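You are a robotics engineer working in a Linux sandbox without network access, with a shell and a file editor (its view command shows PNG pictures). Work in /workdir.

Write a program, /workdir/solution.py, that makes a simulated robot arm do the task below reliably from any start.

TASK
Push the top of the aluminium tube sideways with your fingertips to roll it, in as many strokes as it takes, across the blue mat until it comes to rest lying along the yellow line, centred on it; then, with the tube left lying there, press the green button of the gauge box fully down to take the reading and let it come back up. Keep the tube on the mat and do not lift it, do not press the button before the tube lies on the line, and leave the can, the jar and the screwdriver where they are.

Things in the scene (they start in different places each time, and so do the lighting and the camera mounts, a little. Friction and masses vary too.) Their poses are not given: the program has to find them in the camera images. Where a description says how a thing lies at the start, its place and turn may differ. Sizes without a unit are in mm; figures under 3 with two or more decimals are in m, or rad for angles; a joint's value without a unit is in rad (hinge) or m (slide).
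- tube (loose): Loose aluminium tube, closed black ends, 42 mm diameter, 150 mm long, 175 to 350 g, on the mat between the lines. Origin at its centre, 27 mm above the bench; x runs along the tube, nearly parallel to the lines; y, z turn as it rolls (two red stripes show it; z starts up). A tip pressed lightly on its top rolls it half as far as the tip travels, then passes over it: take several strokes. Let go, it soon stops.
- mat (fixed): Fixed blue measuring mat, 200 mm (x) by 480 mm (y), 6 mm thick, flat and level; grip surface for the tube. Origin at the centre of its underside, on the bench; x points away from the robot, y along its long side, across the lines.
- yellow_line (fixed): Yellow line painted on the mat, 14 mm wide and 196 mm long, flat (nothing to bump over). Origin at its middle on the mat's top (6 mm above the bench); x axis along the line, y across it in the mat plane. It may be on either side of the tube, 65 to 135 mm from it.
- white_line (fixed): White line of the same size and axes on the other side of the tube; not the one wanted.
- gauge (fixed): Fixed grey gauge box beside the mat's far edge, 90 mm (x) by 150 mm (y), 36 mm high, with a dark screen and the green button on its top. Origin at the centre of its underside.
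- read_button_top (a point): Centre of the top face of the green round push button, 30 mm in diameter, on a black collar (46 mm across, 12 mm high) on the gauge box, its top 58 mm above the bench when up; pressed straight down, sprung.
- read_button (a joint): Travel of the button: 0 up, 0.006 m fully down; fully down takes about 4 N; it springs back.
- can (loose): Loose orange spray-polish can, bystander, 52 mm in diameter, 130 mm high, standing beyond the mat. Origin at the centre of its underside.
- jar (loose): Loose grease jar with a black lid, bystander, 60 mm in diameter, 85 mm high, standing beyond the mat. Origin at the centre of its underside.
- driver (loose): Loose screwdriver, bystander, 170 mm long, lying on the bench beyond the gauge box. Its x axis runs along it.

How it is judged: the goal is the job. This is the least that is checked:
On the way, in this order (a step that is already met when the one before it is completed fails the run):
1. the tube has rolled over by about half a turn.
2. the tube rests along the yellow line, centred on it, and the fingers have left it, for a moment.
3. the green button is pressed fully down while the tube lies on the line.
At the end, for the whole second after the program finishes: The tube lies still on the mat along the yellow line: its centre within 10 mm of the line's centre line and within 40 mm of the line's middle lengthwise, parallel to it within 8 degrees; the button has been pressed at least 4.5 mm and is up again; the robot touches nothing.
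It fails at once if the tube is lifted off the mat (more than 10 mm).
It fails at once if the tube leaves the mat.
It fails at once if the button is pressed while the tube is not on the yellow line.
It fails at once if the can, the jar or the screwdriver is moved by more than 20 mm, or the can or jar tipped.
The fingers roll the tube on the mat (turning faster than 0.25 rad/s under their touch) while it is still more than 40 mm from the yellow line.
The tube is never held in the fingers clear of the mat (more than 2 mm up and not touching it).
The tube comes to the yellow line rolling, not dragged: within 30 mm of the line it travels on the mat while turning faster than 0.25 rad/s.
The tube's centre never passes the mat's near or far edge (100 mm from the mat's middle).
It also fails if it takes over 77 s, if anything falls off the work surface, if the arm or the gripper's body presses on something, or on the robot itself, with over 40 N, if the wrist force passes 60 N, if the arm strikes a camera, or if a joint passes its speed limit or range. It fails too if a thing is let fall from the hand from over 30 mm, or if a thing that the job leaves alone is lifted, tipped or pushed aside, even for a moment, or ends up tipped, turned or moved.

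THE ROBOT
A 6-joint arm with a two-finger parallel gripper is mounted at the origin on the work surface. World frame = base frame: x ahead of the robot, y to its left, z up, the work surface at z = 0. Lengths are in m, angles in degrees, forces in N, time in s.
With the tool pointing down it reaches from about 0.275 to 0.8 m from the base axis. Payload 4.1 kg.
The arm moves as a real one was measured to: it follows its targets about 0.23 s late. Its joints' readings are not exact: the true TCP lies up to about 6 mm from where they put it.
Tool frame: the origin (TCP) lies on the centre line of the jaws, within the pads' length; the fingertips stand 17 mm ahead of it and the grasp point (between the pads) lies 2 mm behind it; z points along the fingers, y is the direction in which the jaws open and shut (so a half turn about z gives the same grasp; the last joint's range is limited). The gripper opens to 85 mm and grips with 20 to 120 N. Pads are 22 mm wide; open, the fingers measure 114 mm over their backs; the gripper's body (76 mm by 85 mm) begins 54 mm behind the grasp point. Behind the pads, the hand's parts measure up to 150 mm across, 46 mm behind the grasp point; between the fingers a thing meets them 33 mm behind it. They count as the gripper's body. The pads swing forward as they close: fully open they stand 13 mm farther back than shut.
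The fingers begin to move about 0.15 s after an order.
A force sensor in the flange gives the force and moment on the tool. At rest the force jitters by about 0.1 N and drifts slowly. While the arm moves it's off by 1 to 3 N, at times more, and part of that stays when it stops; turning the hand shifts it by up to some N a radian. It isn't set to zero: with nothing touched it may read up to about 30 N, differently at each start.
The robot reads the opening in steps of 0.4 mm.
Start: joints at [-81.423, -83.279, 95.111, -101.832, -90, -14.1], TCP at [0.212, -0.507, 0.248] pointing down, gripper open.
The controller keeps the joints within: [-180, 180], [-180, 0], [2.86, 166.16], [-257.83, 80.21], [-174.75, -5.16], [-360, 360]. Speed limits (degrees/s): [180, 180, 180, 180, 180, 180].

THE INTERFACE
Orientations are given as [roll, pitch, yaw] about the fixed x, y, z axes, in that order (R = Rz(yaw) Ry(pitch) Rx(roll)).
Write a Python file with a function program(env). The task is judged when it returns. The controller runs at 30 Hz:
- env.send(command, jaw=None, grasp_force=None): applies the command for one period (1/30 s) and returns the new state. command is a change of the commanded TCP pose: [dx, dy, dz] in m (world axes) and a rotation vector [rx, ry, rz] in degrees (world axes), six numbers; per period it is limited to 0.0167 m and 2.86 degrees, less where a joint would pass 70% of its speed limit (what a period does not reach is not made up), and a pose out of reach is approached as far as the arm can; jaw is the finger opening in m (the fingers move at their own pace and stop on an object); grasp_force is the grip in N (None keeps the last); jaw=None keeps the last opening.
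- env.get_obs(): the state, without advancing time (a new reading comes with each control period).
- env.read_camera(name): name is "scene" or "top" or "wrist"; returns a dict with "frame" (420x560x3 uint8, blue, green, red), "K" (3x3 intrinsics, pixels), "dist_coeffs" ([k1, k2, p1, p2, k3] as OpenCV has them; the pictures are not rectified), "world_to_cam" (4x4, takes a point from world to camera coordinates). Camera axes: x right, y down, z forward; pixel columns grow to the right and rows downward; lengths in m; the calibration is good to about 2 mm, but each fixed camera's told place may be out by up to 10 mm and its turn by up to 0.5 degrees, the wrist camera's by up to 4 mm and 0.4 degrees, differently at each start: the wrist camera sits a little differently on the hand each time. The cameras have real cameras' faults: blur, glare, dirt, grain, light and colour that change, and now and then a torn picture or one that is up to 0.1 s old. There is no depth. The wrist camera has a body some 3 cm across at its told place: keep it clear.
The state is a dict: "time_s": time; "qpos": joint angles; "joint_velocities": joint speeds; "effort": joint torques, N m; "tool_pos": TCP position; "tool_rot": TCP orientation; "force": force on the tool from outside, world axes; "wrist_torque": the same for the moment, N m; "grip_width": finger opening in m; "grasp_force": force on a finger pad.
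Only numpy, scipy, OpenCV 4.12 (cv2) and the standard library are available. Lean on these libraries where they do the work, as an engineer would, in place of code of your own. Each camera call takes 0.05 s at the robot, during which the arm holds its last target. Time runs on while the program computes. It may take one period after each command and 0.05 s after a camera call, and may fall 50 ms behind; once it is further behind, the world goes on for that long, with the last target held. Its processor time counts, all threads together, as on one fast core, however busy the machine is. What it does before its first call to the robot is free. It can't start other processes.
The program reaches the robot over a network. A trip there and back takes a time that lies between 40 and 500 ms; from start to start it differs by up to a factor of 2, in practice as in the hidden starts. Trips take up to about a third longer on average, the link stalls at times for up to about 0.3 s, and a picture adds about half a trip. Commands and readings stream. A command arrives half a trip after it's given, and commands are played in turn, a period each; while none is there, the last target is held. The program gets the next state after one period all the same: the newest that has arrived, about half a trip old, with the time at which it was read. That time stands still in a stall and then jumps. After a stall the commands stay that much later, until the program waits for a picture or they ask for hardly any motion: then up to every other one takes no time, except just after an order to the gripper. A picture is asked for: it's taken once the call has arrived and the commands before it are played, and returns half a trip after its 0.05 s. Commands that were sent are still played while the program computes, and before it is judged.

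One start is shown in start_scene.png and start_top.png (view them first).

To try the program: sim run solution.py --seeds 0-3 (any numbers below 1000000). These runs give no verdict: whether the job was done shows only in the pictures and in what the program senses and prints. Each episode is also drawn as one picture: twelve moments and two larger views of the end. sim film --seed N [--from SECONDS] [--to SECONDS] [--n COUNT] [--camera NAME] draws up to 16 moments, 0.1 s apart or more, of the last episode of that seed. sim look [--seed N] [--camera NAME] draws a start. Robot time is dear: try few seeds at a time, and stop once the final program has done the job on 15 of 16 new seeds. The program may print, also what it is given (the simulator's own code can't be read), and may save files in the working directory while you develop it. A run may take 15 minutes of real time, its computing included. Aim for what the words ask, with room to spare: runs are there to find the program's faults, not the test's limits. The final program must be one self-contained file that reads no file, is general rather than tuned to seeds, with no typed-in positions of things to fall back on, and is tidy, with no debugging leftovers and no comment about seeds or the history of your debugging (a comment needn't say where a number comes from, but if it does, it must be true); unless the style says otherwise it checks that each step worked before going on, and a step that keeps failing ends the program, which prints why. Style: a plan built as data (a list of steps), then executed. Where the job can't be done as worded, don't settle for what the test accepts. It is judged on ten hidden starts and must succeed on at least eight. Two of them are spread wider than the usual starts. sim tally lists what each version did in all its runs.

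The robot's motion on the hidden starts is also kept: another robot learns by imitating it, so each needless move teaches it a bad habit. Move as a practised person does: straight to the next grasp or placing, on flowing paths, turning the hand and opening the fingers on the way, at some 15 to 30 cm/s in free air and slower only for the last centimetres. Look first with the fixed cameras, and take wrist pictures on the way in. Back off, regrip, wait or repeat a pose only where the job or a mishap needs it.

View /workdir/start_scene.png

View /workdir/start_top.png

```bash
cd /workdir; ls -la; sim --help; sim run --help; sim look --help; sim film --help; python3 -c "import sys;print(sys.version)"; nproc
```

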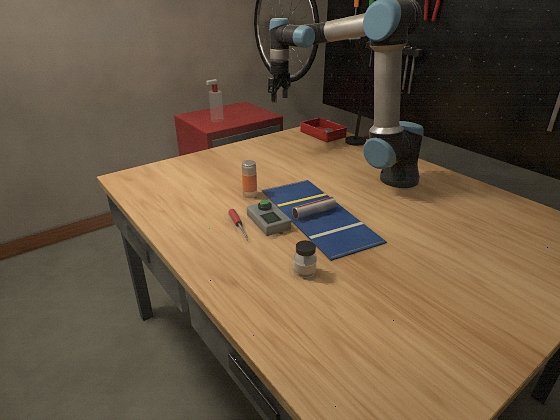

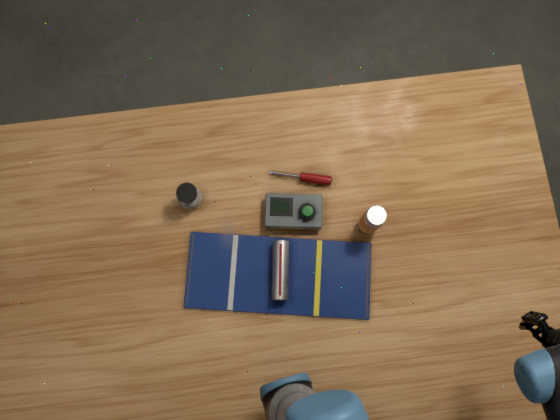

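```text
total 592
drwxr-xr-x  3 agent agent   4096 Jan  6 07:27 .
drwxr-xr-x 23 root  root    4096 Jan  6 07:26 ..
drwxr-xr-x  2 agent agent   4096 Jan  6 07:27 pics
-rw-r--r--  1 agent agent 387725 Jan  1  1970 start_scene.png
-rw-r--r--  1 agent agent 202894 Jan  1  1970 start_top.png
usage: sim [-h] {run,look,film,tally} ...

positional arguments:
  {run,look,film,tally}

options:
  -h, --help            show this help message and exit
usage: sim run [-h] [--seeds SEEDS] [--film] program

positional arguments:
  program

options:
  -h, --help     show this help message and exit
  --seeds SEEDS
  --film
usage: sim look [-h] [--seed SEED] [--camera CAMERA]

options:
  -h, --help       show this help message and exit
  --seed SEED
  --camera CAMERA
usage: sim film [-h] [--seed SEED] [--from START] [--to STOP] [--n N]
                [--camera CAMERA]

options:
  -h, --help       show this help message and exit
  --seed SEED
  --from START
  --to STOP
  --n N
  --camera CAMERA
3.13.15 (main, Aug  5 2026, 12:25:43) [GCC 15.3.0]
4
```

```bash
cd /workdir; mkdir -p dev; cat > dev/grab.py <<'E'
import numpy as np, cv2, pickle, time, os
def program(env):
    o=env.get_obs(); print(o)
    d={}
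    for n in ("top","scene","wrist"):
        d[n]=[env.read_camera(n) for _ in range(2)]
        print(n, env.get_obs()['time_s'])
    d['obs']=o
    k=len([f for f in os.listdir('/workdir/dev') if f.startswith('g_')])
    pickle.dump(d,open(f'/workdir/dev/g_{time.time_ns()}.pkl','wb'))
    for n in ("top","scene","wrist"):
        c=d[n][0]; print(n,c['K'],c['dist_coeffs'],np.linalg.inv(c['world_to_cam']).round(4),sep='\n')
E
sim run dev/grab.py --seeds 0; ls dev pics; for s in 1 2 3; do sim look --seed $s --camera top; done
```

```text
seed 0: ran (2.37 s)
  peaks (forces smoothed over 0.04 s; joint_speed as a share of its limit): {'wrist_N': 0.03, 'joint_speed': 0.0}
  printed:
    {'time_s': 0.0, 'qpos': array([ -81.42371982,  -83.28010307,   95.11282746, -101.83155975,
            -90.00021046,  -14.10301235]), 'joint_velocities': array([ 0.04102445, -0.02250946, -0.05618721, -0.05207166, -0.02192174,
           -0.00368286]), 'effort': array([ 1.14678877e-02, -2.81401005e+01, -2.26279460e+01, -2.51352341e+00,
            2.46341152e-03,  5.54054900e-03]), 'tool_pos': array([ 0.21204401, -0.50744952,  0.24829665]), 'tool_rot': array([-1.79999920e+02,  1.18081814e-03, -6.73207075e+01]), 'force': array([ 3.24796222,  5.93092352, -9.91441555]), 'wrist_torque': array([ 0.18786862, -0.01587286,  0.05294652]), 'grasp_force': 0.0, 'grip_width': 0.08532000000000001}
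    top 0.3167
    scene 0.6667
    wrist 1.025
    top
    [[532.72333333   0.         273.28166667]
     [  0.         532.26833333 204.41333333]
     [  0.           0.           1.        ]]
    [0. 0. 0. 0. 0.]
    [[-0.0253 -0.9779  0.2074  0.3313]
     [-0.9997  0.0253 -0.0028  0.0041]
     [-0.0025 -0.2074 -0.9783  1.4053]
     [ 0.      0.      0.      1.    ]]
    scene
    [[403.4275       0.         281.775     ]
     [  0.         403.29916667 209.22583333]
     [  0.           0.           1.        ]]
    [ 7.630e-03 -4.988e-02 -9.000e-05 -4.700e-04  3.309e-02]
    [[-0.806   0.2979 -0.5115  1.2319]
     [ 0.5918  0.4222 -0.6867  0.8713]
     [ 0.0114 -0.8561 -0.5166  0.6992]
     [ 0.      0.      0.      1.    ]]
    wrist
    [[402.78875   0.      281.285  ]
     [  0.      402.70125 206.9975 ]
     [  0.        0.        1.     ]]
    [ 0.00702 -0.04722 -0.00076  0.00081  0.03211]
    [[-0.9226 -0.3683 -0.1148  0.2514]
     [-0.3857  0.8817  0.2716 -0.5725]
     [ 0.0012  0.2949 -0.9555  0.3746]
     [ 0.      0.      0.      1.    ]]
1 run
dev:
g_1799220476796276520.pkl
grab.py

pics:
picture: /workdir/pics/look_1.png
picture: /workdir/pics/look_2.png
picture: /workdir/pics/look_3.png
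```

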